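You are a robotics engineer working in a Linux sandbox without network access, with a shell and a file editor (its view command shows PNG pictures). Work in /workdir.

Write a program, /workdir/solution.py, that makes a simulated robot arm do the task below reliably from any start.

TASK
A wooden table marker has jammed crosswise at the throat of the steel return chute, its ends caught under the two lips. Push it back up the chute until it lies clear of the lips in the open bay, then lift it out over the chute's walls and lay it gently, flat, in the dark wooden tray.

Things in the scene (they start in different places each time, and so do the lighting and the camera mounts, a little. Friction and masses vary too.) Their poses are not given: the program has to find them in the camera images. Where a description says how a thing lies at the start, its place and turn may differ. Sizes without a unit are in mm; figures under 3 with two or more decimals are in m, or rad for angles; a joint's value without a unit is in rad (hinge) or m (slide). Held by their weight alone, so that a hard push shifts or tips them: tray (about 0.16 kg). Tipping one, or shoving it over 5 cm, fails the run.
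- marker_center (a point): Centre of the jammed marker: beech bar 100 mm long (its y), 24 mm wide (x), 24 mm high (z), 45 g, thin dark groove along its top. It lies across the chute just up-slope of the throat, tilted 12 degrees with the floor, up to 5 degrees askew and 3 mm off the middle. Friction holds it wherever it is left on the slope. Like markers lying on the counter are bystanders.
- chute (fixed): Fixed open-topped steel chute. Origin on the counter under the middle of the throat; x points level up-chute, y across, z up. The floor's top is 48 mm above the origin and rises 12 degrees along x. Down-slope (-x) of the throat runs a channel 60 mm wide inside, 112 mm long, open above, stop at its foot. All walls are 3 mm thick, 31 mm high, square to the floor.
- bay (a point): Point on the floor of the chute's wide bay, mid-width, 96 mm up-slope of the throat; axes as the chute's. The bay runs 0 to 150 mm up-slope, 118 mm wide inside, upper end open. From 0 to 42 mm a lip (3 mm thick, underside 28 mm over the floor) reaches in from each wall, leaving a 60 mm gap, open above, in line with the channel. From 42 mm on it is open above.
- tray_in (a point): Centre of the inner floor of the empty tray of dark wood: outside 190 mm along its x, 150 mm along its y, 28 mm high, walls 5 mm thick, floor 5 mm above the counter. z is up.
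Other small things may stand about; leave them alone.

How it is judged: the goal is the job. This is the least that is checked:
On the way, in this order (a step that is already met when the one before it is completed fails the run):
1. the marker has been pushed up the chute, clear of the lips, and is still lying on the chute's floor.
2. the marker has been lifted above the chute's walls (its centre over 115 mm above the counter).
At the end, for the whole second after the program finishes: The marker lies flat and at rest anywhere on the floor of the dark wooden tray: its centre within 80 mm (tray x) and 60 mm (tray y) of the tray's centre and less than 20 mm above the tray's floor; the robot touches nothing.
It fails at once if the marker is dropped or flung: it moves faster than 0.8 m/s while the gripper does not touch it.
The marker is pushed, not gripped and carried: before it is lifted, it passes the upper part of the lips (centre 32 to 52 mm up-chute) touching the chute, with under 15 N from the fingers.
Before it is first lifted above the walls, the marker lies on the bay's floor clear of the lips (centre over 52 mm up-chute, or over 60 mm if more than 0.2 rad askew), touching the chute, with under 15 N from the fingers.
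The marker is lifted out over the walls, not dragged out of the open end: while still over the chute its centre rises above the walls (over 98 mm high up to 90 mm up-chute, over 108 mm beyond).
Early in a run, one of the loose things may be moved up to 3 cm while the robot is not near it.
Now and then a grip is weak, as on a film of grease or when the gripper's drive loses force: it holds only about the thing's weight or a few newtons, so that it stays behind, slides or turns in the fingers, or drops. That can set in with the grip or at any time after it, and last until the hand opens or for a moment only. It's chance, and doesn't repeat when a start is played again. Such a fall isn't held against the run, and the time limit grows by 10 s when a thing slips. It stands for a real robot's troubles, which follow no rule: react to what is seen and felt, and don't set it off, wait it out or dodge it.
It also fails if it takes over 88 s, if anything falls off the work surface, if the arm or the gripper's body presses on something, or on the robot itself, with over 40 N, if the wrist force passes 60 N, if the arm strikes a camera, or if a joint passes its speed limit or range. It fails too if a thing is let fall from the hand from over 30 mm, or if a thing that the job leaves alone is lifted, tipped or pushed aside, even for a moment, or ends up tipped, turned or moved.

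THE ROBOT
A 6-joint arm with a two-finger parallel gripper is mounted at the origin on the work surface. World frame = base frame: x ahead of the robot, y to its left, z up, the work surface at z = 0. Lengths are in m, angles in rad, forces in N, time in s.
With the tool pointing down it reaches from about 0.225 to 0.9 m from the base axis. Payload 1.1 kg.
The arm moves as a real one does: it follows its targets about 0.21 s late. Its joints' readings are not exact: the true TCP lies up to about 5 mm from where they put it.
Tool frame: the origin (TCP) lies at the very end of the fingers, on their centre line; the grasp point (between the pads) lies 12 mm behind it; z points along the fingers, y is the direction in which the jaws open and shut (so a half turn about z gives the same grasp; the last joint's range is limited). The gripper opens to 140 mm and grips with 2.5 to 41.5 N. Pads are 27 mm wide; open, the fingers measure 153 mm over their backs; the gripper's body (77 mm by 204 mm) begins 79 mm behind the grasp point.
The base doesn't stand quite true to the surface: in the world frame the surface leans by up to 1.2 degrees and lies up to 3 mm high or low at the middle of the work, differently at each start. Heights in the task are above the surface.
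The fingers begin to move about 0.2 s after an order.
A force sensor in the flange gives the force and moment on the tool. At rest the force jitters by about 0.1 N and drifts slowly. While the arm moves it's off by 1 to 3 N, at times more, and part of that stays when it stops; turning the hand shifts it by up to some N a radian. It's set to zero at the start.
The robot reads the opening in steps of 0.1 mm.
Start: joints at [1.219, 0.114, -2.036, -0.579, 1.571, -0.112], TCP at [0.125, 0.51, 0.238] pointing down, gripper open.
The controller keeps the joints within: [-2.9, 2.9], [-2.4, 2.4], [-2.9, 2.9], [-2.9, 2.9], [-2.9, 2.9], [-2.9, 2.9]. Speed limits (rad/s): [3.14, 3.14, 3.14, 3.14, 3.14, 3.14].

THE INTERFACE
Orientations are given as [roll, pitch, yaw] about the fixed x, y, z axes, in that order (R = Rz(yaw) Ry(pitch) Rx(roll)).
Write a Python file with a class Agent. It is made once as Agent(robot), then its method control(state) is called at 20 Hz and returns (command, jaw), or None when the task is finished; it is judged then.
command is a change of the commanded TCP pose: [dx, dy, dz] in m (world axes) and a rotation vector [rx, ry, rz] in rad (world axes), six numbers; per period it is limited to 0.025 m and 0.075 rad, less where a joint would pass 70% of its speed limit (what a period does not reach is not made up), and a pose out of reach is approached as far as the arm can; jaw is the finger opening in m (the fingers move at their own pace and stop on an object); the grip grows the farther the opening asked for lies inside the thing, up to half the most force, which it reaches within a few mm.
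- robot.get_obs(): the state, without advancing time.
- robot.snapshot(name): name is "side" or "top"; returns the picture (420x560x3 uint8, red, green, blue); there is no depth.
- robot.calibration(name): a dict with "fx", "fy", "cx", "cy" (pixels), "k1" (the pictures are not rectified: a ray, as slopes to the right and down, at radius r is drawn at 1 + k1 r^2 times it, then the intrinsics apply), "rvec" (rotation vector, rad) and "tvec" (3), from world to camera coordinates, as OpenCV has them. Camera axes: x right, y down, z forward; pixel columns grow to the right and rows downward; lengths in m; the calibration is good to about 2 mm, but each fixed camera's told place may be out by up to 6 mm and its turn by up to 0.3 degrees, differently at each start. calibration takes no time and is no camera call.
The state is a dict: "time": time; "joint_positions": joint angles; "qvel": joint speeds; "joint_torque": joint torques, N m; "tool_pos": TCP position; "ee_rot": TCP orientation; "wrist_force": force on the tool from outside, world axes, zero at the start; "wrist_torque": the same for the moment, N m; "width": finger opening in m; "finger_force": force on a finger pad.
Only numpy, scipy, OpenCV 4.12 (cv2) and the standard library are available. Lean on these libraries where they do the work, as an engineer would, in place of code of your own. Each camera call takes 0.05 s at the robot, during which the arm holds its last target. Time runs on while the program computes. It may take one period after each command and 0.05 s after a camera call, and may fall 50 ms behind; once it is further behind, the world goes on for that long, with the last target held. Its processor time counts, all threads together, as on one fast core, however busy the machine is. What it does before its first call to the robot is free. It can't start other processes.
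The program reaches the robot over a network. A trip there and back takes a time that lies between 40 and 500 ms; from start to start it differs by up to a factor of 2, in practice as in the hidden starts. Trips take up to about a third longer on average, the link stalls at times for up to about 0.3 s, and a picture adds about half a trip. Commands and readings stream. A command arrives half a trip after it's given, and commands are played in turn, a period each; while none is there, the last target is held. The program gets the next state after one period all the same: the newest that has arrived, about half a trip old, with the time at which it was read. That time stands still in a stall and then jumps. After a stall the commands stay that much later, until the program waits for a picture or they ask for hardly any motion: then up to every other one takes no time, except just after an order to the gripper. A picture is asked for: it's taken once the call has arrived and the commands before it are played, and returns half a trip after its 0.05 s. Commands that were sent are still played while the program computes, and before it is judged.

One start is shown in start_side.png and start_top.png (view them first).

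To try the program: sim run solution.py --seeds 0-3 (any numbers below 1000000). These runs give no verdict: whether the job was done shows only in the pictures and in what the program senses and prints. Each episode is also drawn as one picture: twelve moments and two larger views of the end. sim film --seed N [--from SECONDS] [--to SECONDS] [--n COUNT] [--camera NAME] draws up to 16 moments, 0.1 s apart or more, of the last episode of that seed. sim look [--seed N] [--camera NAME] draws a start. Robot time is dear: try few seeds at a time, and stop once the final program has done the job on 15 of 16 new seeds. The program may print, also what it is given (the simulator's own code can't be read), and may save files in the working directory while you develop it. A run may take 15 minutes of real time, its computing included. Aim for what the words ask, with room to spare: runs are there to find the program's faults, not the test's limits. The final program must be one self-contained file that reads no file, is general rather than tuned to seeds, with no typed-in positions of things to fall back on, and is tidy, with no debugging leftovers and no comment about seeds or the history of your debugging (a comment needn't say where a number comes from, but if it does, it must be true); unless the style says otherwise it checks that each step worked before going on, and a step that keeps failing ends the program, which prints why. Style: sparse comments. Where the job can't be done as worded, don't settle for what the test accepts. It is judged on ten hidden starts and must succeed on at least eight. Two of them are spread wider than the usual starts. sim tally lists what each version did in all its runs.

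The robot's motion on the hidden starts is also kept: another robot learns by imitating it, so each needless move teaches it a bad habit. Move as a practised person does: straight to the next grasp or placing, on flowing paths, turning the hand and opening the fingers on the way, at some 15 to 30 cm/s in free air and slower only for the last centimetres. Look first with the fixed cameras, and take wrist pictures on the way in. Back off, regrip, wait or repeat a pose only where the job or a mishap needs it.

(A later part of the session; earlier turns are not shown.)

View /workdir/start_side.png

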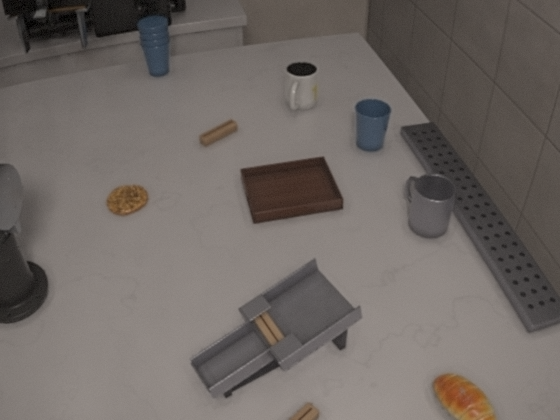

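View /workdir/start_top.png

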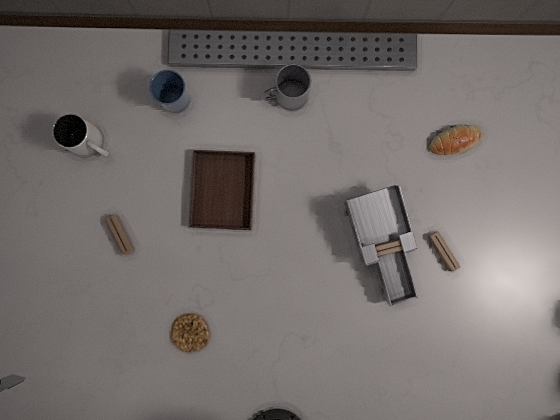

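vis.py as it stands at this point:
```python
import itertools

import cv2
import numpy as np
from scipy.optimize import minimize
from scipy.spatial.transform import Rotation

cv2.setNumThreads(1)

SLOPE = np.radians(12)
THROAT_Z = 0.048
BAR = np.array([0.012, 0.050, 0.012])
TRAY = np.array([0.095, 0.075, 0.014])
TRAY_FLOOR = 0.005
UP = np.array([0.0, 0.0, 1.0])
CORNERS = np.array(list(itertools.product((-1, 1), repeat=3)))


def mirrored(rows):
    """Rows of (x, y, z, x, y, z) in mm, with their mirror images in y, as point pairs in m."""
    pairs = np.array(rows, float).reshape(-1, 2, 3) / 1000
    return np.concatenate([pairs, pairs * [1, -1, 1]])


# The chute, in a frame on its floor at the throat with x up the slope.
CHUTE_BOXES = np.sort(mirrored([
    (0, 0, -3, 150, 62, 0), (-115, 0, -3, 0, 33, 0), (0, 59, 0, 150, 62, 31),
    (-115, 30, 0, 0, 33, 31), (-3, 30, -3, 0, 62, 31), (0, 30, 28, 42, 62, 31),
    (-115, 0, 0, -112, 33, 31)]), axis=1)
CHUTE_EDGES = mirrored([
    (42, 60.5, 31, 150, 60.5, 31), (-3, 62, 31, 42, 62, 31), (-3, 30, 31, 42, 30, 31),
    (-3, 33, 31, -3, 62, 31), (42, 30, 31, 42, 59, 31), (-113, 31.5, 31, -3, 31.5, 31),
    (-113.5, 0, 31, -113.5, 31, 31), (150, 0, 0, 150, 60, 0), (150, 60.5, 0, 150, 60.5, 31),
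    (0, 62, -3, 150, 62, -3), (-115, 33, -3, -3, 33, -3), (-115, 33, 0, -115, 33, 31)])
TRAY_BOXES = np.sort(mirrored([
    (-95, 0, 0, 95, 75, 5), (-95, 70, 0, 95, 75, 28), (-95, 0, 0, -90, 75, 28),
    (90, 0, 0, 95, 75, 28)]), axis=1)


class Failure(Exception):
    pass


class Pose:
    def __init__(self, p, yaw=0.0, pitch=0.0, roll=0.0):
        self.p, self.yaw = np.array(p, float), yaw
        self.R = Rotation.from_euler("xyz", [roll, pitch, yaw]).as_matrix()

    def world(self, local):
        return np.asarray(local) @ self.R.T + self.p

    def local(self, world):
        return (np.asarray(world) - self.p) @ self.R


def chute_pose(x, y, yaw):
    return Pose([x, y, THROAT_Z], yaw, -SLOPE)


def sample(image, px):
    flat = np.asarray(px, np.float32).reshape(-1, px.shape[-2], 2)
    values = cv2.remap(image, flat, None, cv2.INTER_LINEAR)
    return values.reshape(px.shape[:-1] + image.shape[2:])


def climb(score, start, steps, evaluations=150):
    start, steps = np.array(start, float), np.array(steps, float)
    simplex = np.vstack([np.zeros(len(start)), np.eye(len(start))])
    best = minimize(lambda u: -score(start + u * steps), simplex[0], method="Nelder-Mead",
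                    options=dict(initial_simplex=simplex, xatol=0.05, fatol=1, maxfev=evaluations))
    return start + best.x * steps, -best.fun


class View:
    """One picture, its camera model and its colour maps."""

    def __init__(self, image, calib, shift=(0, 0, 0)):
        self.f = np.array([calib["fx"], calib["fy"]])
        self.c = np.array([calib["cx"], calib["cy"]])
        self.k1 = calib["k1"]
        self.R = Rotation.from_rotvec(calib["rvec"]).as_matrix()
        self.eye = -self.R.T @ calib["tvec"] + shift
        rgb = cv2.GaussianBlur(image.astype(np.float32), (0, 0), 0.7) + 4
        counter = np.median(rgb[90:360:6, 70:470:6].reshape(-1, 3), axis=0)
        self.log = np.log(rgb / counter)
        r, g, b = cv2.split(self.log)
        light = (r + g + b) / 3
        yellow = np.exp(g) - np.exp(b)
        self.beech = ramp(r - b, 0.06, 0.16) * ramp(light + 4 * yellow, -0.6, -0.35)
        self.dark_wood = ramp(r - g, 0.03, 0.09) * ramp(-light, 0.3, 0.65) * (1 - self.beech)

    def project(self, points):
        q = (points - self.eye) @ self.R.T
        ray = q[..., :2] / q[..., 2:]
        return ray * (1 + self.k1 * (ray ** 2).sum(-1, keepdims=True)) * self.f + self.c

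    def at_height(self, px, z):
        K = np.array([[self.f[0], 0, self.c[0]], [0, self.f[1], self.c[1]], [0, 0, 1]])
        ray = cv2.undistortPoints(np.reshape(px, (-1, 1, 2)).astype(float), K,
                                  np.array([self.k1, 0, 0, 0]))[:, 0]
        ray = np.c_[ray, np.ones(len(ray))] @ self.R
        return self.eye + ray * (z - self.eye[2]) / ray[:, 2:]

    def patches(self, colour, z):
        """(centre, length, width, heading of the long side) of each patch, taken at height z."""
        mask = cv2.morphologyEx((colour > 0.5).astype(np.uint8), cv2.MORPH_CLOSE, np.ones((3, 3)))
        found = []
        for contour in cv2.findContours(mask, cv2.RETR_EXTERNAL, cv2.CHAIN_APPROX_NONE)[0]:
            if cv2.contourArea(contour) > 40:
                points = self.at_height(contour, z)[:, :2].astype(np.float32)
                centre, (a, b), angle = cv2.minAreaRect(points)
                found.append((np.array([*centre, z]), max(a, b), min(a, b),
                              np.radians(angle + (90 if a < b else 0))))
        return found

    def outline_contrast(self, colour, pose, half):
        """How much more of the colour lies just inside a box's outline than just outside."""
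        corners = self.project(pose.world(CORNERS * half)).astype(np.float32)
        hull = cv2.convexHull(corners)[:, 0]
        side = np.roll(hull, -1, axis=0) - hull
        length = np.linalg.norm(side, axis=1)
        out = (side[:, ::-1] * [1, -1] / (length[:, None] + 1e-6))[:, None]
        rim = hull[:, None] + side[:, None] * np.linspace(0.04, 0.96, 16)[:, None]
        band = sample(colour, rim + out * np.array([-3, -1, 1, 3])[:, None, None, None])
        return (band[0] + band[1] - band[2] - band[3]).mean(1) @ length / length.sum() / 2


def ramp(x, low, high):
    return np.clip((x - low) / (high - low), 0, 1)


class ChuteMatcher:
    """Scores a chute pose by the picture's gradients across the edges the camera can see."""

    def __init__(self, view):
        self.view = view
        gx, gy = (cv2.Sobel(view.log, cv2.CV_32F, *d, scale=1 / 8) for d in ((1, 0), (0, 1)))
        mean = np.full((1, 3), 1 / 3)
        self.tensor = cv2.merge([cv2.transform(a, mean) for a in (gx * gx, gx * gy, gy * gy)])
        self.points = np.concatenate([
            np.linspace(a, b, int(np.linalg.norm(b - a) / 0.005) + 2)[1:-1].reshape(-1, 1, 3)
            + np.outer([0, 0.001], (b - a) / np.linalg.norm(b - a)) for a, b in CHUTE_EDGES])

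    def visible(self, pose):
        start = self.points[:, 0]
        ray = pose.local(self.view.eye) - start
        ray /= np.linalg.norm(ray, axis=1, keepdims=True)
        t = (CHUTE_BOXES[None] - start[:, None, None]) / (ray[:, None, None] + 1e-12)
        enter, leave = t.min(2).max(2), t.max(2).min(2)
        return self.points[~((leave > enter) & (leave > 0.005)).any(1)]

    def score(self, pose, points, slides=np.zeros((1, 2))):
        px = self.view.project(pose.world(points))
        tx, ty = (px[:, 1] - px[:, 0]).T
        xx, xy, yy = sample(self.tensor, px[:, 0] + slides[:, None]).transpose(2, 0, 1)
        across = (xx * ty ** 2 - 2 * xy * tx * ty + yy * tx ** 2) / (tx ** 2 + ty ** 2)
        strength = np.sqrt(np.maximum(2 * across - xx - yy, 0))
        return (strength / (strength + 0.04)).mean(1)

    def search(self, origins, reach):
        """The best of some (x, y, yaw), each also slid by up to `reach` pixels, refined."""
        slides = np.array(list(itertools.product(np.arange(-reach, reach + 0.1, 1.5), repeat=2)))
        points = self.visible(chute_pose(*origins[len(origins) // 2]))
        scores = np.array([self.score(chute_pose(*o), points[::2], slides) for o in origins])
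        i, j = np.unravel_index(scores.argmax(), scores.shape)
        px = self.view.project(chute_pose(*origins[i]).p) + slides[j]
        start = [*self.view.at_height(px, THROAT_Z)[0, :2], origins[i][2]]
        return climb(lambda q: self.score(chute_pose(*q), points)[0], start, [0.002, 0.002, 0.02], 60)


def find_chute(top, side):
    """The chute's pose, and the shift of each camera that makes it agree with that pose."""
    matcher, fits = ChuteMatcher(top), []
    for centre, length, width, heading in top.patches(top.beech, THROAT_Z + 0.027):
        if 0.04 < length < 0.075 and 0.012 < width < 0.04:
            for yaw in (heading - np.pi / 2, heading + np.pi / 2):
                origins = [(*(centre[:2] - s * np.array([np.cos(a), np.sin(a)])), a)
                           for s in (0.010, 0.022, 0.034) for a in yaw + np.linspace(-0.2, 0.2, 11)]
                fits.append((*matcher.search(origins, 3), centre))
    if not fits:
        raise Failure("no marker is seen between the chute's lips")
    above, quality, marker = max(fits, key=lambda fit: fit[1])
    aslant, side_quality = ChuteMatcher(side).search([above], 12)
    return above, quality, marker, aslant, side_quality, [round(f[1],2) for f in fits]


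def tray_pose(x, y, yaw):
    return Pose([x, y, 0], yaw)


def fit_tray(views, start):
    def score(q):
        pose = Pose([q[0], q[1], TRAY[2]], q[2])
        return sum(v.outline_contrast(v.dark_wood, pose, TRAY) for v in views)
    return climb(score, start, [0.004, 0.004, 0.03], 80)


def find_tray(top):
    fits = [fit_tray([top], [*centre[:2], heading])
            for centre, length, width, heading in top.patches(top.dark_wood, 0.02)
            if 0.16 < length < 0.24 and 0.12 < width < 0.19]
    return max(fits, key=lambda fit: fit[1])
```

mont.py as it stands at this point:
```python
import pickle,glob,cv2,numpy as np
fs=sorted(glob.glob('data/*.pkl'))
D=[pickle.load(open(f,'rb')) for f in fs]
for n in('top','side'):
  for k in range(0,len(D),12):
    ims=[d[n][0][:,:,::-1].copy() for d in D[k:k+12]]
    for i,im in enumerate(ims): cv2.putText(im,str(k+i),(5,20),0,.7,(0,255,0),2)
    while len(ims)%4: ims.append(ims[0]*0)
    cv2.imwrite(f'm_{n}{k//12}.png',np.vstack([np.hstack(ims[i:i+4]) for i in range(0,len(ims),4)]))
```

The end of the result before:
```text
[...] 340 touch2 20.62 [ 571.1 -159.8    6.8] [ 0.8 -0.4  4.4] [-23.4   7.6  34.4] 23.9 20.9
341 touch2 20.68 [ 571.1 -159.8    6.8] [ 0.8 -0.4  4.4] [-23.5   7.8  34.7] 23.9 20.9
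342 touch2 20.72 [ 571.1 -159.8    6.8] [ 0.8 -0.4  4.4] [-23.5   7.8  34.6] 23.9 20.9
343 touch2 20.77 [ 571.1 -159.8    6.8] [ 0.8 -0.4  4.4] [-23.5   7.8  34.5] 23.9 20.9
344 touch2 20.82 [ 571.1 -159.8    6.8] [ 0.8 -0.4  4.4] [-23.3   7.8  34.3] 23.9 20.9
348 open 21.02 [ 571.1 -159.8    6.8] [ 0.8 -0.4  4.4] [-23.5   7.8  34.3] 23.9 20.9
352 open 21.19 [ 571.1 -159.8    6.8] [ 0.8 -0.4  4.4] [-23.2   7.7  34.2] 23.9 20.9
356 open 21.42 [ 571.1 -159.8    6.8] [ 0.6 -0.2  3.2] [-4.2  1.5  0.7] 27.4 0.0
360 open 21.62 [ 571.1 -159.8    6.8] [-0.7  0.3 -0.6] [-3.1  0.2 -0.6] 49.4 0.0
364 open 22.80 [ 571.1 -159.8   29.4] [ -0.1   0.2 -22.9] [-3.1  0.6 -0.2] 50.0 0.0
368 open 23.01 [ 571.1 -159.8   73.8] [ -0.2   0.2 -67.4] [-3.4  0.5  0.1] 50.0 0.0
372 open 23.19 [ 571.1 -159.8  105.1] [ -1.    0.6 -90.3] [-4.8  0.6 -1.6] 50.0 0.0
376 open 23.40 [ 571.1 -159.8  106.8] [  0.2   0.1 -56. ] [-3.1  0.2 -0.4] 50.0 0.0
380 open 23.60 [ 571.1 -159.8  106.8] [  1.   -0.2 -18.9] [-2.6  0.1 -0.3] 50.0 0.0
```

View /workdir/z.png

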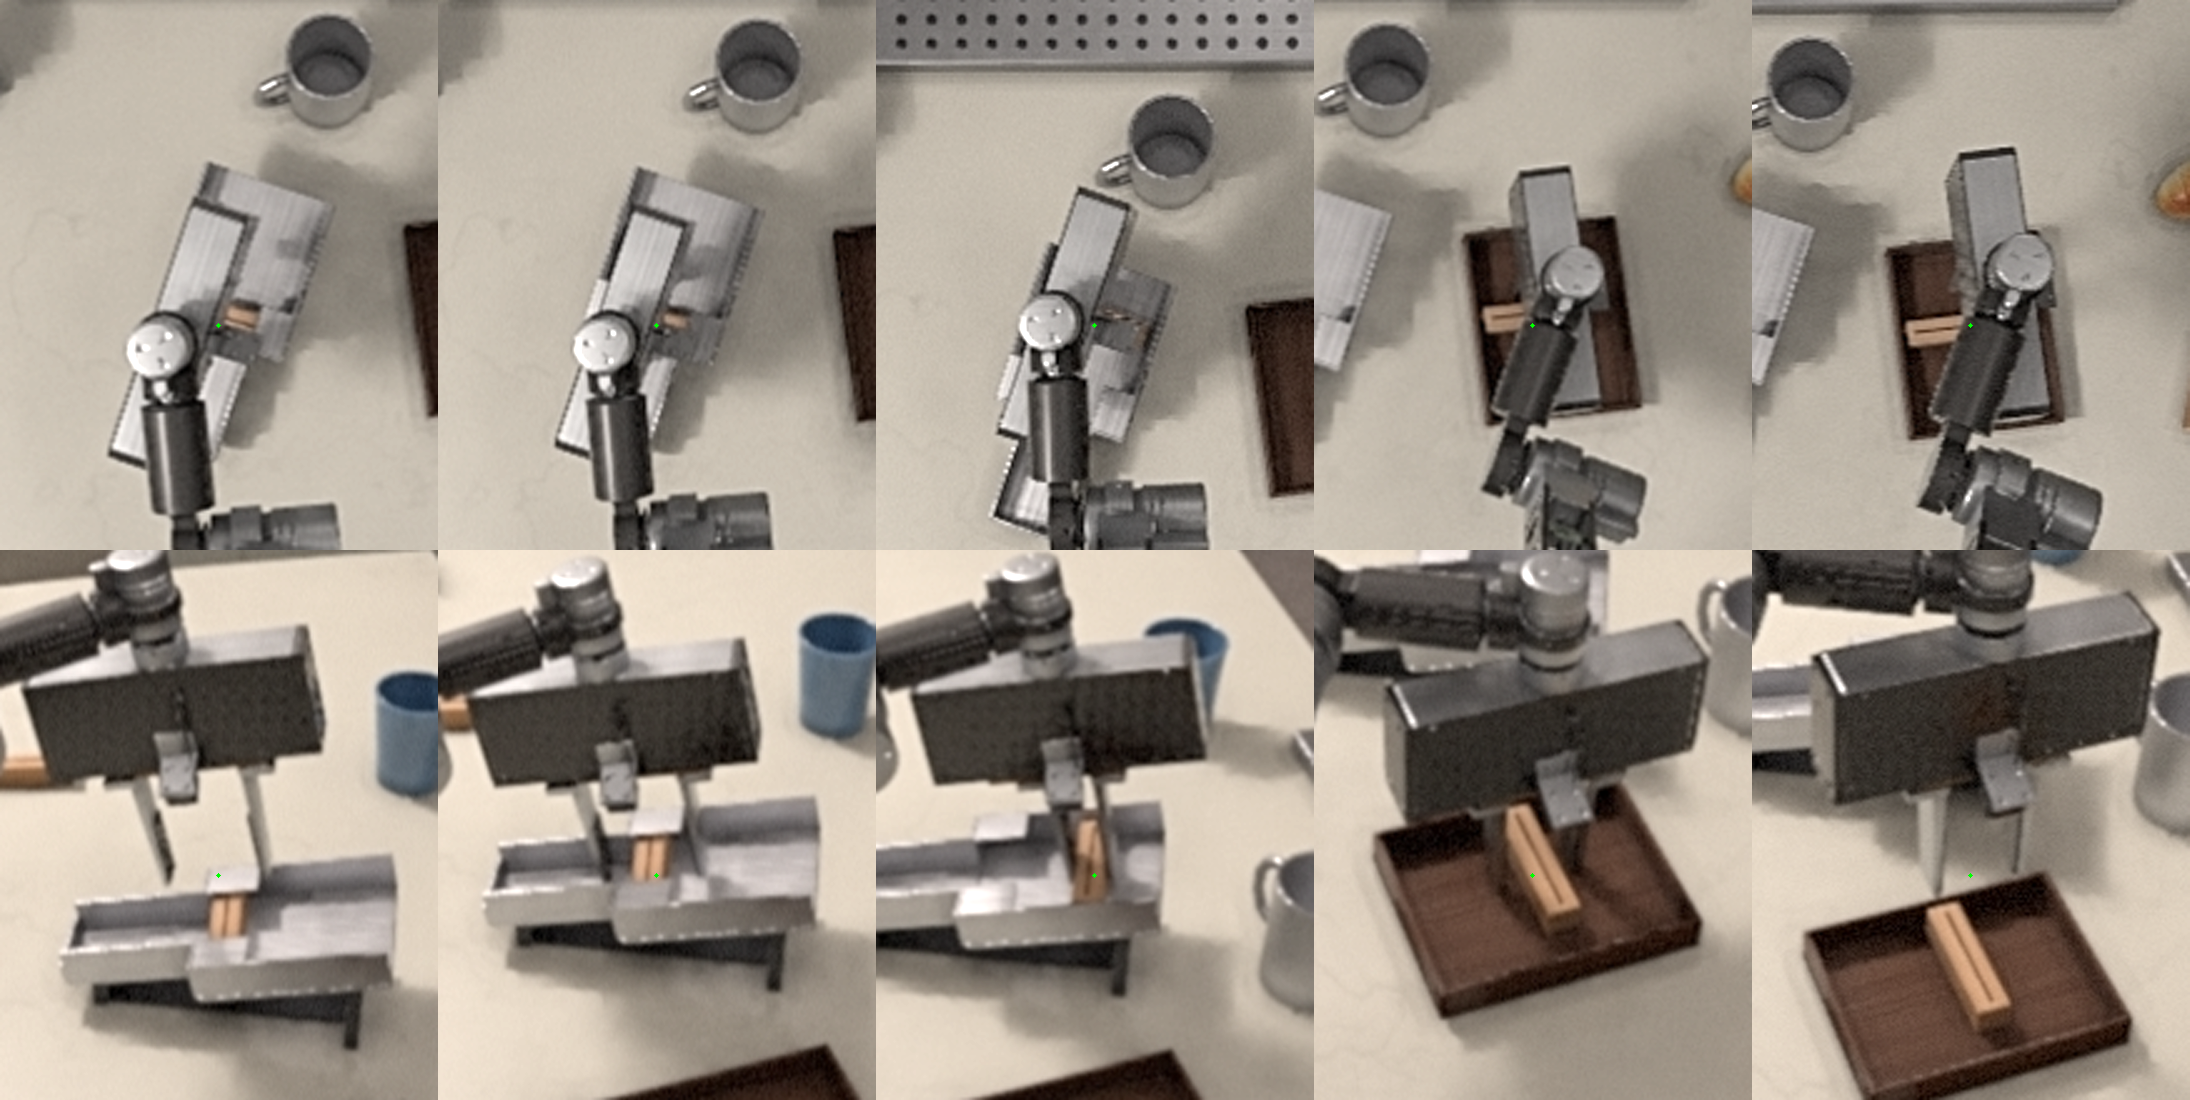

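```bash
cd /workdir; cat > solution.py <<'E'
"""Frees the jammed marker from the return chute and lays it in the tray.

The open hand straddles the marker, the lower finger pushes it up into the bay, and only there
do the jaws close. Poses are in the counter's frame (z = 0 on the counter) unless named world.
"""
import itertools
from typing import NamedTuple

import cv2
import numpy as np
from scipy.optimize import least_squares, minimize
from scipy.spatial.transform import Rotation, Slerp

cv2.setNumThreads(1)

PERIOD = 0.05
FAST, NEAR, PUSH, CREEP = 0.28, 0.09, 0.07, 0.015
ACCELERATION = 0.6
TURN_RATE = 1.2
ATTEMPTS = 5

SLOPE = np.radians(12)
THROAT_Z = 0.048
BAR = np.array([0.012, 0.050, 0.012])
TRAY = np.array([0.095, 0.075, 0.014])
TRAY_FLOOR = 0.005
TIP_GAP = 0.010  # fingertips above the marker's underside
CARRY_Z = 0.155
GRASP_UP_CHUTE = 0.094

UP = np.array([0.0, 0.0, 1.0])
CORNERS = np.array(list(itertools.product((-1, 1), repeat=3)))
JAWS_ALONG_X = Rotation.from_euler("xz", [np.pi, np.pi / 2])


def mirrored(rows):
    """Rows of (x, y, z, x, y, z) in mm, with their mirror images in y, as point pairs in m."""
    pairs = np.array(rows, float).reshape(-1, 2, 3) / 1000
    return np.concatenate([pairs, pairs * [1, -1, 1]])


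# The chute's frame lies on its floor at the throat, with x up the slope.
CHUTE_BOXES = np.sort(mirrored([
    (0, 0, -3, 150, 62, 0), (-115, 0, -3, 0, 33, 0), (0, 59, 0, 150, 62, 31),
    (-115, 30, 0, 0, 33, 31), (-3, 30, -3, 0, 62, 31), (0, 30, 28, 42, 62, 31),
    (-115, 0, 0, -112, 33, 31)]), axis=1)
UNDER_CHUTE = np.sort(mirrored([(0, 0, -90, 135, 50, 0), (-115, 0, -50, 0, 25, 0)]), axis=1)
CHUTE_EDGES = mirrored([
    (42, 60.5, 31, 150, 60.5, 31), (-3, 62, 31, 42, 62, 31), (-3, 30, 31, 42, 30, 31),
    (-3, 33, 31, -3, 62, 31), (42, 30, 31, 42, 59, 31), (-113, 31.5, 31, -3, 31.5, 31),
    (-113.5, 0, 31, -113.5, 31, 31), (150, 0, 0, 150, 60, 0), (150, 60.5, 0, 150, 60.5, 31),
    (0, 62, -3, 150, 62, -3), (-115, 33, -3, -3, 33, -3), (-115, 33, 0, -115, 33, 31)])
TRAY_BOXES = np.sort(mirrored([
    (-95, 0, -14, 95, 75, -9), (-95, 70, -14, 95, 75, 14), (-95, 0, -14, -90, 75, 14),
    (90, 0, -14, 95, 75, 14)]), axis=1)


class Failure(Exception):
    pass


class Pose:
    def __init__(self, p, rot):
        self.p, self.rot, self.R = np.array(p, float), rot, rot.as_matrix()

    def __mul__(self, other):
        return Pose(self.outer(other.p), self.rot * other.rot)

    def inv(self):
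        return Pose(self.inner(np.zeros(3)), self.rot.inv())

    def outer(self, points):
        return np.asarray(points) @ self.R.T + self.p

    def inner(self, points):
        return (np.asarray(points) - self.p) @ self.R

    def moved(self, by):
        return Pose(self.p + by, self.rot)

    def at_height(self, z):
        return Pose([*self.p[:2], z], self.rot)


def level(x, y, yaw, z):
    return Pose([x, y, z], Rotation.from_rotvec(yaw * UP))


def chute_pose(x, y, yaw):
    return Pose([x, y, THROAT_Z], Rotation.from_euler("yz", [-SLOPE, yaw]))


def tray_pose(x, y, yaw):
    return level(x, y, yaw, TRAY[2])


def unit(v):
    return v / (np.linalg.norm(v, axis=-1, keepdims=True) + 1e-12)


def ramp(x, low, high):
    return np.clip((x - low) / (high - low), 0, 1)


def grid(*axes):
    return np.array(list(itertools.product(*axes)), float)


def sample(image, px):
    values = cv2.remap(image, np.float32(px).reshape(-1, px.shape[-2], 2), None, cv2.INTER_LINEAR)
    return values.reshape(px.shape[:-1] + image.shape[2:])


def climb(score, start, steps):
    start, steps = np.array(start, float), np.array(steps, float)
    simplex = np.vstack([np.zeros(len(start)), np.eye(len(start))])
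    best = minimize(lambda u: -score(start + u * steps), simplex[0], method="Nelder-Mead",
                    options=dict(initial_simplex=simplex, xatol=0.04, fatol=1, maxfev=100))
    return start + best.x * steps, -best.fun


class Camera:
    def __init__(self, calib, pose=None):
        self.calib = calib
        self.f = np.array([calib["fx"], calib["fy"]])
        self.c = np.array([calib["cx"], calib["cy"]])
        self.pose = pose or Pose(calib["tvec"], Rotation.from_rotvec(calib["rvec"])).inv()

    def corrected(self, error, counter):
        offset = Pose(error[:3], Rotation.from_rotvec(error[3:]))
        return Camera(self.calib, counter.inv() * self.pose * offset)

    def project(self, points):
        q = self.pose.inner(points)
        ray = q[..., :2] / q[..., 2:]
        return ray * (1 + self.calib["k1"] * (ray ** 2).sum(-1, keepdims=True)) * self.f + self.c

    def unproject(self, px, z):
        drawn = (np.reshape(px, (-1, 1, 2)) - self.c) / self.f
        ray = cv2.undistortPoints(drawn, np.eye(3), np.array([self.calib["k1"], 0, 0, 0]))[:, 0]
        ray = np.c_[ray, np.ones(len(ray))] @ self.pose.R.T
        return self.pose.p + ray * (np.reshape(z, (-1, 1)) - self.pose.p[2]) / ray[:, 2:]


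class Patch(NamedTuple):
    centre: np.ndarray
    length: float
    width: float
    heading: float


class View:
    """A picture as colour maps, relative to the counter's colour."""

    def __init__(self, image, camera):
        self.camera = camera
        rgb = cv2.GaussianBlur(image.astype(np.float32), (0, 0), 0.7) + 4
        self.log = np.log(rgb / np.median(rgb[90:360:6, 70:470:6].reshape(-1, 3), axis=0))
        r, g, b = cv2.split(self.log)
        light = (r + g + b) / 3
        yellow = np.exp(g) - np.exp(b)
        self.beech = ramp(r - b, 0.06, 0.16) * ramp(light + 4 * yellow, -0.6, -0.35)
        self.dark_wood = ramp(r - g, 0.03, 0.09) * ramp(-light, 0.3, 0.65) * (1 - self.beech)

    def patches(self, colour, z):
        mask = cv2.morphologyEx(np.uint8(colour > 0.5), cv2.MORPH_CLOSE, np.ones((4, 4)))
        found = []
        for contour in cv2.findContours(mask, cv2.RETR_EXTERNAL, cv2.CHAIN_APPROX_NONE)[0]:
            if cv2.contourArea(contour) > 40:
                points = self.camera.unproject(contour - 1.0, z)[:, :2]
                centre, (a, b), angle = cv2.minAreaRect(np.float32(points))
                found.append(Patch(np.array([*centre, z]), max(a, b), min(a, b),
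                                   np.radians(angle + 90 * (a < b))))
        return found

    def contrast(self, colour, pose, half):
        """How much more of the colour lies just inside a box's outline than just outside."""
        hull = cv2.convexHull(np.float32(self.camera.project(pose.outer(CORNERS * half))))[:, 0]
        side = np.roll(hull, -1, axis=0) - hull
        length = np.linalg.norm(side, axis=1)
        outward = unit(side[:, ::-1] * [1, -1])[:, None]
        rim = hull[:, None] + side[:, None] * np.linspace(0.04, 0.96, 16)[:, None]
        band = sample(colour, rim + np.multiply.outer([-2.8, -1.8, -0.7, 0.7, 1.8, 2.8], outward))
        return (band[:3] - band[3:]).mean((0, 2)) @ length / length.sum()


class ChuteMatcher:
    """Scores a chute pose by the picture's gradients across the edges the camera can see."""

    def __init__(self, view):
        self.camera = view.camera
        gx, gy = (cv2.Sobel(view.log, cv2.CV_32F, *d, scale=1 / 8) for d in ((1, 0), (0, 1)))
        mean = np.full((1, 3), 1 / 3)
        self.tensor = cv2.merge([cv2.transform(a, mean) for a in (gx * gx, gx * gy, gy * gy)])
        self.dashes = np.concatenate([
            np.linspace(a, b, int(np.linalg.norm(b - a) / 0.005) + 2)[1:-1, None]
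            + np.outer([0, 0.001], unit(b - a)) for a, b in CHUTE_EDGES])

    def visible(self, pose):
        start = self.dashes[:, 0]
        ray = unit(pose.inner(self.camera.pose.p) - start)
        t = (CHUTE_BOXES - start[:, None, None]) / (ray[:, None, None] + 1e-12)
        enter, leave = t.min(2).max(2), t.max(2).min(2)
        return self.dashes[~((leave > enter) & (leave > 0.005)).any(1)]

    def score(self, pose, dashes, slides):
        px = self.camera.project(pose.outer(dashes))
        tx, ty = unit(px[:, 1] - px[:, 0]).T
        xx, xy, yy = sample(self.tensor, px[:, 0] + slides[:, None]).transpose(2, 0, 1)
        across = xx * ty ** 2 - 2 * xy * tx * ty + yy * tx ** 2
        strength = np.sqrt(np.maximum(2 * across - xx - yy, 0))
        return (strength / (strength + 0.04)).mean(1)

    def search(self, guesses, reach):
        """Refines the best of some (x, y, yaw), each also slid by up to `reach` pixels."""
        slides = grid(*[np.arange(-reach, reach + 0.1, 1.5)] * 2)
        dashes = self.visible(chute_pose(*guesses[len(guesses) // 2]))
        scores = np.array([self.score(chute_pose(*g), dashes[::2], slides) for g in guesses])
        i, j = np.unravel_index(scores.argmax(), scores.shape)
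        px = self.camera.project(chute_pose(*guesses[i]).p) + slides[j]
        start = [*self.camera.unproject(px, THROAT_Z)[0, :2], guesses[i][2]]
        return climb(lambda q: self.score(chute_pose(*q), dashes, np.zeros((1, 2)))[0],
                     start, [0.002, 0.002, 0.02])


def find_chute(top):
    """Tries each short beech patch as the stretch of marker that shows between the lips."""
    matcher, fits = ChuteMatcher(top), []
    for patch in top.patches(top.beech, THROAT_Z + 0.027):
        if 0.04 < patch.length < 0.08 and 0.012 < patch.width < 0.045:
            for yaw in (patch.heading - np.pi / 2, patch.heading + np.pi / 2):
                guesses = [(*(patch.centre[:2] - s * np.array([np.cos(a), np.sin(a)])), a)
                           for s, a in grid((0.014, 0.027, 0.04), yaw + np.linspace(-0.2, 0.2, 11))]
                fits.append(matcher.search(guesses, 3))
    return best_fit(fits, 0.47, "the chute with the marker in its throat")


def fit_tray(views, guess, reach=0.0):
    def score(q):
        return sum(v.contrast(v.dark_wood, tray_pose(*q), TRAY) for v in views)
    steps = np.arange(-reach, reach + 1e-6, 0.008)
    return climb(score, max(guess + grid(steps, steps, [0]), key=score), [0.004, 0.004, 0.04])


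def find_tray(top):
    fits = [fit_tray([top], np.array([*p.centre[:2], p.heading]))
            for p in top.patches(top.dark_wood, 0.02)
            if 0.15 < p.length < 0.25 and 0.1 < p.width < 0.2]
    return best_fit(fits, 0.4, "the tray")


def best_fit(fits, least, what):
    if not any(quality > least for _, quality in fits):
        raise Failure(f"{what} is not to be seen")
    return max(fits, key=lambda fit: fit[1])[0]


class Scene:
    """Chute, tray and counter, from a joint fit of both cameras' errors and the counter's lean."""

    def __init__(self, top, side):
        chute, tray = find_chute(top), find_tray(top)
        chute_aslant, chute_quality = ChuteMatcher(side).search([chute], 15)
        tray_aslant, tray_quality = fit_tray([side], tray + (chute_aslant - chute) * [1, 1, 0])

        def landmarks(chute, tray):
            return np.array([chute_pose(*chute).outer([0.02, 0, 0.02]), tray_pose(*tray).p])

        seen = np.array([top.camera.project(landmarks(chute, tray)),
                         side.camera.project(landmarks(chute_aslant, tray_aslant))])
        agree = np.linalg.norm((tray_aslant - tray - chute_aslant + chute)[:2]) < 0.014
        trusted = np.array([[True, True], [chute_quality > 0.45, tray_quality > 0.35 and agree]])
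        middle = np.r_[(chute[:2] + tray[:2]) / 2, 0]
        spread = np.r_[np.tile([0.0023] * 3 + [0.0021] * 3, 2), 0.002, 0.01, 0.01, [0.05] * 4]

        def model(u):
            e = u * spread
            lean = Rotation.from_rotvec([e[13], e[14], 0])
            counter = Pose(middle + e[12] * UP - lean.apply(middle), lean)
            cameras = [top.camera.corrected(e[:6], counter), side.camera.corrected(e[6:12], counter)]
            return counter, cameras, chute + [*e[15:17], 0], tray + [*e[17:19], 0]

        def residuals(u):
            _, cameras, *things = model(u)
            miss = np.array([c.project(landmarks(*things)) for c in cameras]) - seen
            return np.r_[miss[trusted].ravel() / 0.5, u]

        fit = least_squares(residuals, np.zeros(len(spread)), max_nfev=3)
        self.counter, cameras, chute, self.tray_place = model(fit.x)
        self.cameras = dict(zip(("top", "side"), cameras))
        self.chute = chute_pose(*chute)
        top.camera = self.cameras["top"]
        self.bystanders = [p for p in top.patches(top.beech, 0.012) if not self.over_chute(p)]

    @property
    def tray(self):
        return tray_pose(*self.tray_place)

    def over_chute(self, patch):
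        px = self.cameras["top"].project(patch.centre)
        x, y, _ = self.chute.inner(self.cameras["top"].unproject(px, THROAT_Z + 0.03)[0])
        return -0.115 < x < 0.15 and abs(y) < (0.06 if x > 0 else 0.035)

    def follow_tray(self, views):
        place, quality = fit_tray(views, self.tray_place, 0.032)
        if quality > 0.4 and np.linalg.norm((place - self.tray_place) * [1, 1, 0.1]) > 0.003:
            self.tray_place = place
        return quality > 0.4

    def distance(self, points):
        """Signed distance from points to the nearest solid other than the marker."""
        solids = [(self.chute, CHUTE_BOXES), (self.chute, UNDER_CHUTE), (self.tray, TRAY_BOXES)]
        for p in self.bystanders:
            half = np.array([p.length / 2, p.width / 2, 0.018])
            solids.append((level(*p.centre[:2], p.heading, 0.012), np.array([[-half, half]])))
        nearest = points[..., 2]
        for pose, boxes in solids:
            local = pose.inner(points)[..., None, :]
            gap = np.maximum(boxes[:, 0] - local, local - boxes[:, 1])
            away = np.linalg.norm(np.maximum(gap, 0), axis=-1) + np.minimum(gap.max(-1), 0)
            nearest = np.minimum(nearest, away.min(-1))
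        return nearest

    def lies_in_tray(self, marker):
        ends = self.tray.inner(marker.outer([[0, -BAR[1], 0], [0, BAR[1], 0]]))
        return (abs(ends[:, :2]) < TRAY[:2] - 0.002).all() and ends[:, 2].max() < 0.012

    def is_jammed(self, marker):
        x, y, z = self.chute.inner(marker.p)
        crosswise = abs(marker.R[:, 1] @ self.chute.R[:, 1]) > 0.9
        return crosswise and 0 < x < 0.06 and abs(y) < 0.03 and z < 0.024

    def find_marker(self, top, side):
        """The loose marker's pose, or None if no whole marker but the bystanders shows."""
        patches = top.patches(top.beech, 0.012)
        for known in self.bystanders:
            away = [np.linalg.norm(p.centre - known.centre) for p in patches]
            if min(away, default=1) < 0.05:
                patches.pop(int(np.argmin(away)))
        fits = [self.resting_pose(p, top, side) for p in patches
                if (0.045 if self.over_chute(p) else 0.075) < p.length < 0.135 and p.width < 0.05]
        marker, quality = max(fits, key=lambda fit: fit[1], default=(None, 0))
        return marker if quality > 0.35 else None

    def resting_pose(self, patch, top, side):
        """Slides the patch's ends along their rays to the supported pose both cameras like best."""
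        reach = (patch.length / 2 - 0.01) * np.array([np.cos(patch.heading), np.sin(patch.heading), 0])
        heights = np.arange(0.012, 0.13, 0.0025)
        one, other = (top.camera.unproject(top.camera.project(patch.centre + s * reach), heights)
                      for s in (-1, 1))
        centres = ((one[:, None] + other) / 2).reshape(-1, 3)
        axes = unit(one[:, None] - other).reshape(-1, 3)
        spine = centres[:, None] + axes[:, None] * np.linspace(-0.04, 0.04, 9)[:, None]
        gap = self.distance(spine) - BAR[2]
        unrest = abs(gap[:, :5].min(1)) + abs(gap[:, 4:].min(1)) + 0.3 * np.median(abs(gap), axis=1)
        normal = self.chute.R[:, 2] if self.over_chute(patch) else UP
        fits = []
        for i in np.argsort(unrest)[:250]:
            across = unit(np.cross(axes[i], normal))
            pose = Pose(centres[i], Rotation.from_matrix(
                np.c_[across, axes[i], np.cross(across, axes[i])]))
            match = sum(v.contrast(v.beech, pose, BAR) for v in (top, side))
            fits.append((pose, match - 20 * unrest[i]))
        return max(fits, key=lambda fit: fit[1])


def hand_points(opening):
    inner, outer = opening / 2, opening / 2 + 0.008
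    fingers = grid((-0.0135, 0, 0.0135), (-outer, -inner, inner, outer), np.linspace(-0.09, 0, 12))
    body = grid(np.linspace(-0.05, 0.05, 7), np.linspace(-0.102, 0.102, 15), (-0.091, -0.105))
    return np.vstack([fingers, body])


class Grasp(NamedTuple):
    hand: Pose  # in the marker's frame
    span: float
    opening: float


def plan_grasp(scene, marker, now):
    """The plainest grasp, across the marker or by its ends, that leaves the hand room."""
    options = [(turn, offset, 2 * BAR[0], room) for turn in (0, np.pi)
               for offset in (0, -0.015, 0.015, -0.03, 0.03) for room in (0.04, 0.028, 0.018)]
    options += [(turn, 0, 2 * BAR[1], 0.028) for turn in (-np.pi / 2, np.pi / 2)]
    rated = []
    for (turn, offset, span, room), lean in itertools.product(options, (0, -0.35, 0.35)):
        rot = Rotation.from_rotvec(turn * UP) * JAWS_ALONG_X * Rotation.from_euler("y", lean)
        tip = np.array([0, offset, TIP_GAP - BAR[2] + 0.008 * abs(lean)])
        grasp = Grasp(Pose(tip, rot), span, span + room)
        hand = marker * grasp.hand
        turning = (hand.rot * now.rot.inv()).magnitude()
        if wrist_can_turn(hand) and hand.R[2, 2] < -0.7:
            clearance = min(scene.distance(hand.outer(hand_points(grasp.opening))).min(), 0.008)
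            cost = 0.08 * (abs(offset) - room) + 0.02 * span + 0.004 * abs(lean) + 0.0005 * turning
            rated.append((clearance - cost, clearance, grasp))
    _, clearance, grasp = max(rated, key=lambda r: r[0], default=(0, 0, None))
    if clearance < 0.002:
        raise Failure("there is no room for the fingers where the marker lies")
    return grasp


def plan_placing(scene, grasp, now):
    """The hand's pose with the marker flat in the tray, turning no more than is needed."""
    rated = []
    for quarter, dx, dy in grid(range(4), (0, -0.02, 0.02), (0, -0.02, 0.02)):
        if dy and quarter % 2 == 0:
            continue
        marker = scene.tray * level(dx, dy, quarter * np.pi / 2, TRAY_FLOOR + BAR[2] - TRAY[2])
        hand = marker * grasp.hand
        if wrist_can_turn(hand):
            points = hand.outer(hand_points(grasp.span + 0.02)) + 0.001 * UP
            clearance = min(scene.distance(points[points[:, 2] > 0.024]).min(), 0.015)
            cost = 0.002 * (hand.rot * now.rot.inv()).magnitude() + 0.1 * np.hypot(dx, dy)
            rated.append((clearance - cost, hand))
    return max(rated, key=lambda r: r[0])[1]


def wrist_angle(hand):
    """The last joint's angle, roughly, for a hand that points down."""
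    angle = np.arctan2(hand.p[1], hand.p[0]) - np.arctan2(hand.R[1, 0], hand.R[0, 0])
    return (angle + np.pi) % (2 * np.pi) - np.pi


def wrist_can_turn(hand):
    return -2.7 < wrist_angle(hand) < 0.5


class Stop(NamedTuple):
    """A waypoint, with the speed and final jaw opening of the leg that leads to it."""
    pose: Pose
    speed: float
    jaw: float
    blend: float = 0.0


def trajectory(start, jaw, stops):
    """(pose, jaw) for each period along the stops, with rounded corners and eased speed."""
    corners = np.array([start.p] + [s.pose.p for s in stops])
    lengths = np.linalg.norm(np.diff(corners, axis=0), axis=1) + 1e-6
    marks = np.r_[0, np.cumsum(lengths)]
    s = np.linspace(0, marks[-1], 400)
    points = np.column_stack([np.interp(s, marks, c) for c in corners.T])
    for i, stop in enumerate(stops[:-1], 1):
        bend = unit(corners[i + 1] - corners[i]) - unit(corners[i] - corners[i - 1])
        radius = min(stop.blend, lengths[i - 1], lengths[i]) + 1e-9
        points += np.outer(np.maximum(radius - abs(s - marks[i]), 0) ** 2 / (4 * radius), bend)

    rots = Rotation.concatenate([start.rot] + [stop.pose.rot for stop in stops])
    turns = (rots[1:] * rots[:-1].inv()).magnitude() + 1e-6
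    limits = np.minimum([stop.speed for stop in stops], TURN_RATE / 1.5 * lengths / turns)
    speed = limits[np.searchsorted(marks[1:-1], s)]
    speed[[0, -1]] = 0
    speed = np.sqrt((speed ** 2 + 2 * ACCELERATION * abs(s[:, None] - s)).min(1))
    times = np.r_[0, np.cumsum(2 * np.diff(s) / (speed[1:] + speed[:-1]))]
    at = np.interp(np.arange(PERIOD, times[-1] + PERIOD, PERIOD), times, s)

    leg, part = np.divmod(np.interp(at, marks, range(len(marks))), 1)
    turned = Slerp(range(len(marks)), rots)(leg + part ** 2 * (3 - 2 * part))
    path = np.column_stack([np.interp(at, s, c) for c in points.T])
    jaws = np.interp(at, marks, [jaw] + [stop.jaw for stop in stops])
    return [(Pose(p, turned[i]), jaws[i]) for i, p in enumerate(path)]


class Agent:
    def __init__(self, robot):
        self.robot = robot
        self.job = self.run()

    def control(self, state):
        self.state = state
        try:
            return next(self.job, None)
        except Failure as why:
            print(f"Stopped: {why}.")
            return None

    def run(self):
        self.jaw = self.state["width"]
        self.scene = scene = self.survey()
        self.target = scene.counter.inv() * Pose(
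            self.state["tool_pos"], Rotation.from_euler("xyz", self.state["ee_rot"]))
        marker = None
        for _ in range(ATTEMPTS):
            if marker is None or scene.is_jammed(marker):
                grasp = yield from self.push()
            else:
                grasp = yield from self.reach_for(marker)
            if grasp and (yield from self.grip(grasp)):
                laid = yield from self.carry(grasp)
                if laid and self.is_seen_in_tray(laid):
                    print("The marker lies in the tray.")
                    return
            marker = yield from self.search()
            if scene.lies_in_tray(marker):
                print("The marker lies in the tray.")
                return
        raise Failure(f"the marker is not in the tray after {ATTEMPTS} attempts")

    def survey(self):
        for tries_left in (2, 1, 0):
            try:
                return Scene(*[View(self.robot.snapshot(name), Camera(self.robot.calibration(name)))
                               for name in ("top", "side")])
            except Failure:
                if not tries_left:
                    raise

    def look(self, name):
        return View(self.robot.snapshot(name), self.scene.cameras[name])

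    @property
    def tip(self):
        return self.scene.counter.inner(self.state["tool_pos"])

    def command(self, pose, jaw):
        world = self.scene.counter.R
        change = np.r_[world @ (pose.p - self.target.p),
                       world @ (pose.rot * self.target.rot.inv()).as_rotvec()]
        self.target, self.jaw = pose, float(jaw)
        return change, self.jaw

    def move(self, stops, trouble=lambda: False):
        """Follows the stops; brakes and returns False as soon as there is trouble."""
        step = np.zeros(3)
        for pose, jaw in trajectory(self.target, self.jaw, stops):
            if trouble():
                for share in (0.6, 0.3) if step[2] > -0.001 else ():
                    yield self.command(self.target.moved(share * step), self.jaw)
                return False
            step = pose.p - self.target.p
            yield self.command(pose, jaw)
        return True

    def bump_detector(self, limit=15.0):
        calm = self.state["wrist_force"].copy()
        return lambda: np.linalg.norm(self.state["wrist_force"] - calm) > limit

    def rise(self, jaw):
        """The stop straight above the hand at carrying height, if the hand is lower."""
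        if self.target.p[2] > CARRY_Z - 0.01:
            return []
        return [Stop(self.target.at_height(CARRY_Z), FAST, jaw, 0.03)]

    def push(self):
        def hand(lower_pad, height, opening):
            return self.scene.chute * Pose([lower_pad + opening / 2, 0, height], JAWS_ALONG_X)

        wide, narrow, behind = 0.09, 0.056, -0.014
        done = yield from self.move(self.rise(wide) + [
            Stop(hand(behind, 0.125, wide), FAST, wide, 0.07),
            Stop(hand(behind, 0.045, wide), FAST, wide),
            Stop(hand(behind, TIP_GAP, wide), NEAR, wide, 0.008),
            Stop(hand(GRASP_UP_CHUTE - narrow / 2, TIP_GAP, narrow), PUSH, narrow),
        ], self.bump_detector())
        if not done:
            print("The hand met resistance in the chute.")
            return None
        return Grasp(Pose([0, 0, TIP_GAP - BAR[2]], JAWS_ALONG_X), 2 * BAR[0], narrow)

    def reach_for(self, marker):
        grasp = plan_grasp(self.scene, marker, self.target)
        hand = marker * grasp.hand
        near = hand.moved(-0.035 * hand.R[:, 2])
        done = yield from self.move(self.rise(self.jaw) + [
            Stop(near.at_height(max(CARRY_Z, near.p[2] + 0.04)), FAST, grasp.opening, 0.04),
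            Stop(near, FAST, grasp.opening, 0.01),
            Stop(hand, NEAR / 2, grasp.opening),
        ], self.bump_detector(8.0))
        if not done:
            print("The hand met resistance on its way to the marker.")
        return grasp if done else None

    def grip(self, grasp):
        """Closes the jaws and looks at the tray meanwhile. After the push, the marker's width
        between the pads also shows that it has come square into the bay, clear of the lips."""
        yield self.command(self.target, grasp.span - 0.008)
        top = self.look("top")
        if not (self.scene.follow_tray([top]) or self.scene.follow_tray([top, self.look("side")])):
            raise Failure("the tray is no longer to be seen")
        for _ in range(30):
            if abs(self.state["width"] - grasp.span) < 0.003 and self.state["finger_force"] > 8:
                return True
            yield self.command(self.target, self.jaw)
        print("The fingers have no firm hold of the marker.")
        yield from self.release(grasp.opening)
        return False

    def carry(self, grasp):
        """Takes the marker to the tray and lays it down; returns its pose there, or None."""
        firm, width = self.jaw, self.state["width"]
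        light = width - 0.0007
        hand = plan_placing(self.scene, grasp, self.target)
        height = max(CARRY_Z, self.target.p[2] + 0.05)
        loads = []

        def lost():
            loads.append(self.state["wrist_force"][2])
            return self.state["width"] < width - 0.003

        arrived = yield from self.move([
            Stop(self.target.moved(0.02 * UP), 0.12, firm),
            Stop(self.target.at_height(height), FAST, firm, 0.04),
            Stop(hand.at_height(CARRY_Z), FAST, firm, 0.075),
            Stop(hand.moved(0.035 * UP), FAST, firm),
            Stop(hand.moved(0.02 * UP), NEAR, light),
            Stop(hand.moved(0.005 * UP), NEAR, light),
        ], lost)
        if not (arrived and (yield from self.touch_down(hand, lost, np.median(loads)))):
            print("The marker slipped out of the fingers.")
            return None
        yield from self.release(width + 0.02)
        yield from self.move([Stop(self.target.moved(0.1 * UP), FAST, self.jaw)])
        return hand * grasp.hand.inv()

    def touch_down(self, hand, lost, unloaded):
        """Sinks until the floor is felt. The arm is stiff and its readings late, so the light
        grip is what yields, and the last millimetres never run far ahead of the readings."""
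        for _ in range(60):
            if lost():
                return False
            height = self.tip[2] - hand.p[2]
            if height < 0.012 and self.state["wrist_force"][2] > unloaded + 2.5 or height < -0.0055:
                break
            lowest = hand.p[2] + np.clip(height - 0.002, -0.0065, -0.003)
            z = max(self.target.p[2] - CREEP * PERIOD, lowest)
            yield self.command(hand.at_height(z), self.jaw)
        return True

    def release(self, opening):
        for _ in range(4):
            yield self.command(self.target, opening)

    def is_seen_in_tray(self, laid):
        views = []
        for name in ("side", "top"):
            views.append(self.look(name))

            def marker(q):
                return laid * level(*q, 0)

            def score(q):
                return sum(v.contrast(v.beech, marker(q), BAR) for v in views)

            steps = np.linspace(-0.012, 0.012, 5)
            q, quality = climb(score, max(grid(steps, steps, [0]), key=score), [0.003, 0.003, 0.05])
            if quality > 0.45 and self.scene.lies_in_tray(marker(q)):
                return True
        return False

    def search(self):
        """Finds the marker after a mishap, moving the arm out of the picture if it must."""
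        bearing = np.arctan2(self.target.p[1], self.target.p[0])
        away = 1 if self.scene.tray.p[1] > self.scene.chute.p[1] else -1
        for swing in (0, 0.5 * away, -0.5 * away):
            stops = self.rise(self.jaw)
            if swing:
                angle = bearing + swing
                aside = level(0.33 * np.cos(angle), 0.33 * np.sin(angle), angle, 0.22)
                stops.append(Stop(Pose(aside.p, aside.rot * JAWS_ALONG_X), FAST, 0.06))
            if stops:
                yield from self.move(stops)
            side, top = self.look("side"), self.look("top")
            self.scene.follow_tray([top, side])
            marker = self.scene.find_marker(top, side)
            if marker:
                return marker
        raise Failure("the marker is nowhere to be seen")
E
cat > devtail.py <<'E'

import pickle,time as _t
np.set_printoptions(precision=1,suppress=True,linewidth=200)
_A=Agent
DROP=None
class _R:
    def __init__(s,r): s.r=r; s.pics=[]
    def snapshot(s,n):
        im=s.r.snapshot(n); s.pics.append((n,im,s.r.calibration(n),s.r.get_obs())); return im
    def __getattr__(s,k): return getattr(s.r,k)
class Agent(_A):
    def __init__(s,r):
        super().__init__(_R(r)); s.log=[]; s.id=_t.time_ns()%10**9; s.last=None; s.nc=0; s.dropped=False
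    def phase(s):
        g=s.job;n=[]
        while g is not None and hasattr(g,'gi_code'): n.append(g.gi_code.co_name); g=g.gi_yieldfrom
        return '/'.join(n[1:])
    def save(s): pickle.dump((s.log,s.robot.pics),open('/workdir/logs/r%d.pkl'%s.id,'wb'))
    def control(s,st):
        c=super().control(st); ph=s.phase()
        if not s.log and hasattr(s,'scene'):
            S=s.scene; s.t0=S.tray_place.copy(); print('id',s.id,'chute',S.chute.p*1e3,'tray',S.tray_place*[1e3,1e3,57.3],'dz',[round(1e3*S.counter.outer(p*[1,1,0])[2],1).item() for p in(S.chute.p,S.tray.p)])
        if hasattr(s,'scene'):
            s.log.append((ph,st,s.target.p.copy(),s.jaw,s.tip))
            if ph!=s.last:
                print('  %.2f %s tip'%(st['time'],ph),s.tip*1e3,'F',st['wrist_force'],'w %.1f ff %.1f'%(st['width']*1e3,st['finger_force']),*(['TRAY MOVED',(s.scene.tray_place-s.t0)*[1e3,1e3,57.3]] if abs(s.scene.tray_place-s.t0).max()>0 else [])); s.t0=s.scene.tray_place.copy(); s.last=ph; s.save()
        if c is None: s.save(); return None
        if DROP is not None and ph=='carry/move' and not s.dropped:
            s.nc+=1; k=DROP(s)
            if k<=s.nc<k+4: return c[0],0.034
            if s.nc>=k+4: s.dropped=True
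        return c
    def search(s):
        m=yield from super().search(); print('  found',m.p*1e3,'axis',m.R[:,1]*100,'in chute frame',s.scene.chute.inner(m.p)*1e3,'tray frame',s.scene.tray.inner(m.p)*1e3); return m
E
cat > t2.py <<'E'
import pickle,glob,time
from solution import *
np.set_printoptions(precision=1,suppress=True,linewidth=200)
D=[pickle.load(open(f,'rb')) for f in sorted(glob.glob('data/*.pkl'))]
for i,d in enumerate(D):
    t=time.process_time()
    top,side=View(d['top'][0],Camera(d['ctop'])),View(d['side'][0],Camera(d['cside']))
    S=Scene(top,side); t1=time.process_time(); side.camera=S.cameras['side']
    ok=S.follow_tray([top]);t2=time.process_time()
    m=S.find_marker(top,side);t3=time.process_time()
    g=Grasp(Pose([0,0,-.002],JAWS_ALONG_X),.024,.05);now=S.chute*Pose([.09,0,0],JAWS_ALONG_X)
    h=plan_placing(S,g,now);t4=time.process_time()
    print(i,S.chute.p*1e3,[round(1e3*S.counter.outer(p*[1,1,0])[2],1).item() for p in(S.chute.p,S.tray.p)],S.counter.rot.as_rotvec()*57.3,len(S.bystanders),m and (S.chute.inner(m.p)*1e3,S.is_jammed(m)),S.tray.inner(h.p)*1e3,'%.2f %.2f'%((h.rot*now.rot.inv()).magnitude(),wrist_angle(h)),'t %.2f %.2f %.2f %.2f'%(t1-t,t2-t1,t3-t2,t4-t3))
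E
python3 t2.py
```

```text
0 [547.5  86.1  48. ] [0.1, -0.7] [0.2 0.  0. ] 4 (array([18.7,  0.4, 30.8]), np.False_) [0. 0. 1.] 0.50 -1.96 t 0.17 0.02 0.26 0.02
1 [606.4 168.6  48. ] [1.3, -0.4] [ 0.3 -0.1  0. ] 5 (array([17.7,  2.3, 28.4]), np.False_) [0. 0. 1.] 0.22 -1.55 t 0.21 0.02 0.26 0.03
2 [ 435.3 -129.2   48. ] [-0.6, -0.2] [ 0.1 -0.   0. ] 4 (array([18.4, -1.9, 14.2]), np.True_) [0. 0. 1.] 0.32 -1.09 t 0.14 0.02 0.27 0.03
3 [ 584.8 -124.7   48. ] [-3.7, 0.2] [0.5 0.3 0. ] 3 (array([16.9, -2.1, 15.8]), np.True_) [0. 0. 1.] 0.42 -1.08 t 0.14 0.02 0.23 0.03
4 [548.6  83.1  48. ] [1.0, -0.6] [0.3 0.  0. ] 3 (array([18.2,  1.1, 28.3]), np.False_) [0. 0. 1.] 0.25 -1.77 t 0.12 0.01 0.18 0.02
5 [ 430.8 -202.2   48. ] [-2.5, 1.8] [ 0.8 -0.2  0. ] 4 (array([19.1,  1.4, 29.4]), np.False_) [0. 0. 1.] 0.22 -1.17 t 0.11 0.01 0.17 0.02
6 [ 561.6 -192.7   48. ] [-2.3, 2.9] [0.6 0.2 0. ] 3 (array([19.9, -0.4, 29.3]), np.False_) [0. 0. 1.] 0.41 -1.18 t 0.11 0.01 0.19 0.02
7 [543.  251.2  48. ] [1.0, 0.3] [0.1 0.  0. ] 4 (array([18.9, -1.1, 30.7]), np.False_) [0. 0. 1.] 0.21 -1.75 t 0.12 0.01 0.17 0.02
8 [455.4  -3.5  48. ] [0.2, -0.5] [-0.2  0.   0. ] 4 (array([20.4,  1.3, 25.3]), np.False_) [0. 0. 1.] 0.21 -1.38 t 0.11 0.01 0.19 0.02
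9 [511.6 237.5  48. ] [-1.1, -0.3] [-0.1  0.   0. ] 5 (array([18.1,  0.3, 28.4]), np.False_) [0. 0. 1.] 0.33 -1.62 t 0.11 0.01 0.19 0.02
10 [501.2  44.3  48. ] [1.3, 0.7] [ 0.1 -0.   0. ] 5 (array([18.7,  0.1, 32.1]), np.False_) [0. 0. 1.] 0.46 -2.15 t 0.13 0.01 0.17 0.02
11 [487.1  65.   48. ] [-0.5, 0.3] [-0.2  0.1  0. ] 4 (array([18.8, -0.5, 29.5]), np.False_) [0. 0. 1.] 0.27 -1.83 t 0.11 0.02 0.17 0.02
12 [ 430.9 -142.    48. ] [0.0, -0.2] [-0.  0.  0.] 4 (array([18. , -1.5, 14.3]), np.True_) [0. 0. 1.] 0.21 -1.14 t 0.13 0.02 0.25 0.03
13 [ 517.4 -221.5   48. ] [-0.8, 0.2] [0.2 0.  0. ] 4 (array([16.6, -1. , 14.6]), np.True_) [0. 0. 1.] 0.23 -1.17 t 0.17 0.02 0.26 0.03
14 [499.6 -83.1  48. ] [-0.7, -1.1] [-0.1  0.   0. ] 5 (array([19.1, -1.2, 14.1]), np.True_) [0. 0. 1.] 0.26 -1.37 t 0.17 0.03 0.27 0.03
15 [479.9 140.   48. ] [1.3, -3.1] [ 0.7 -0.   0. ] 4 (array([20.2,  0.7, 29.2]), np.False_) [0. 0. 1.] 0.32 -1.98 t 0.15 0.02 0.24 0.03
16 [452.9 -77.8  48. ] [0.8, -0.3] [-0.2  0.1  0. ] 4 (array([20. ,  0.2, 30.5]), np.False_) [0. 0. 1.] 0.34 -1.36 t 0.17 0.02 0.24 0.02
17 [586.2 164.9  48. ] [0.4, -1.7] [ 0.3 -0.2  0. ] 4 (array([19.3, -0. , 31.9]), np.False_) [0. 0. 1.] 0.26 -1.89 t 0.14 0.02 0.23 0.02
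18 [ 597.7 -123.    48. ] [-1.8, 0.8] [0.4 0.1 0. ] 4 (array([18.1,  0.4, 29.6]), np.False_) [0. 0. 1.] 0.39 -1.11 t 0.14 0.02 0.24 0.04
19 [ 484.8 -165.3   48. ] [-0.1, 1.6] [ 0.3 -0.1  0. ] 4 (array([17.6,  0.6, 29.8]), np.False_) [0. 0. 1.] 0.38 -1.43 t 0.15 0.02 0.24 0.03
```

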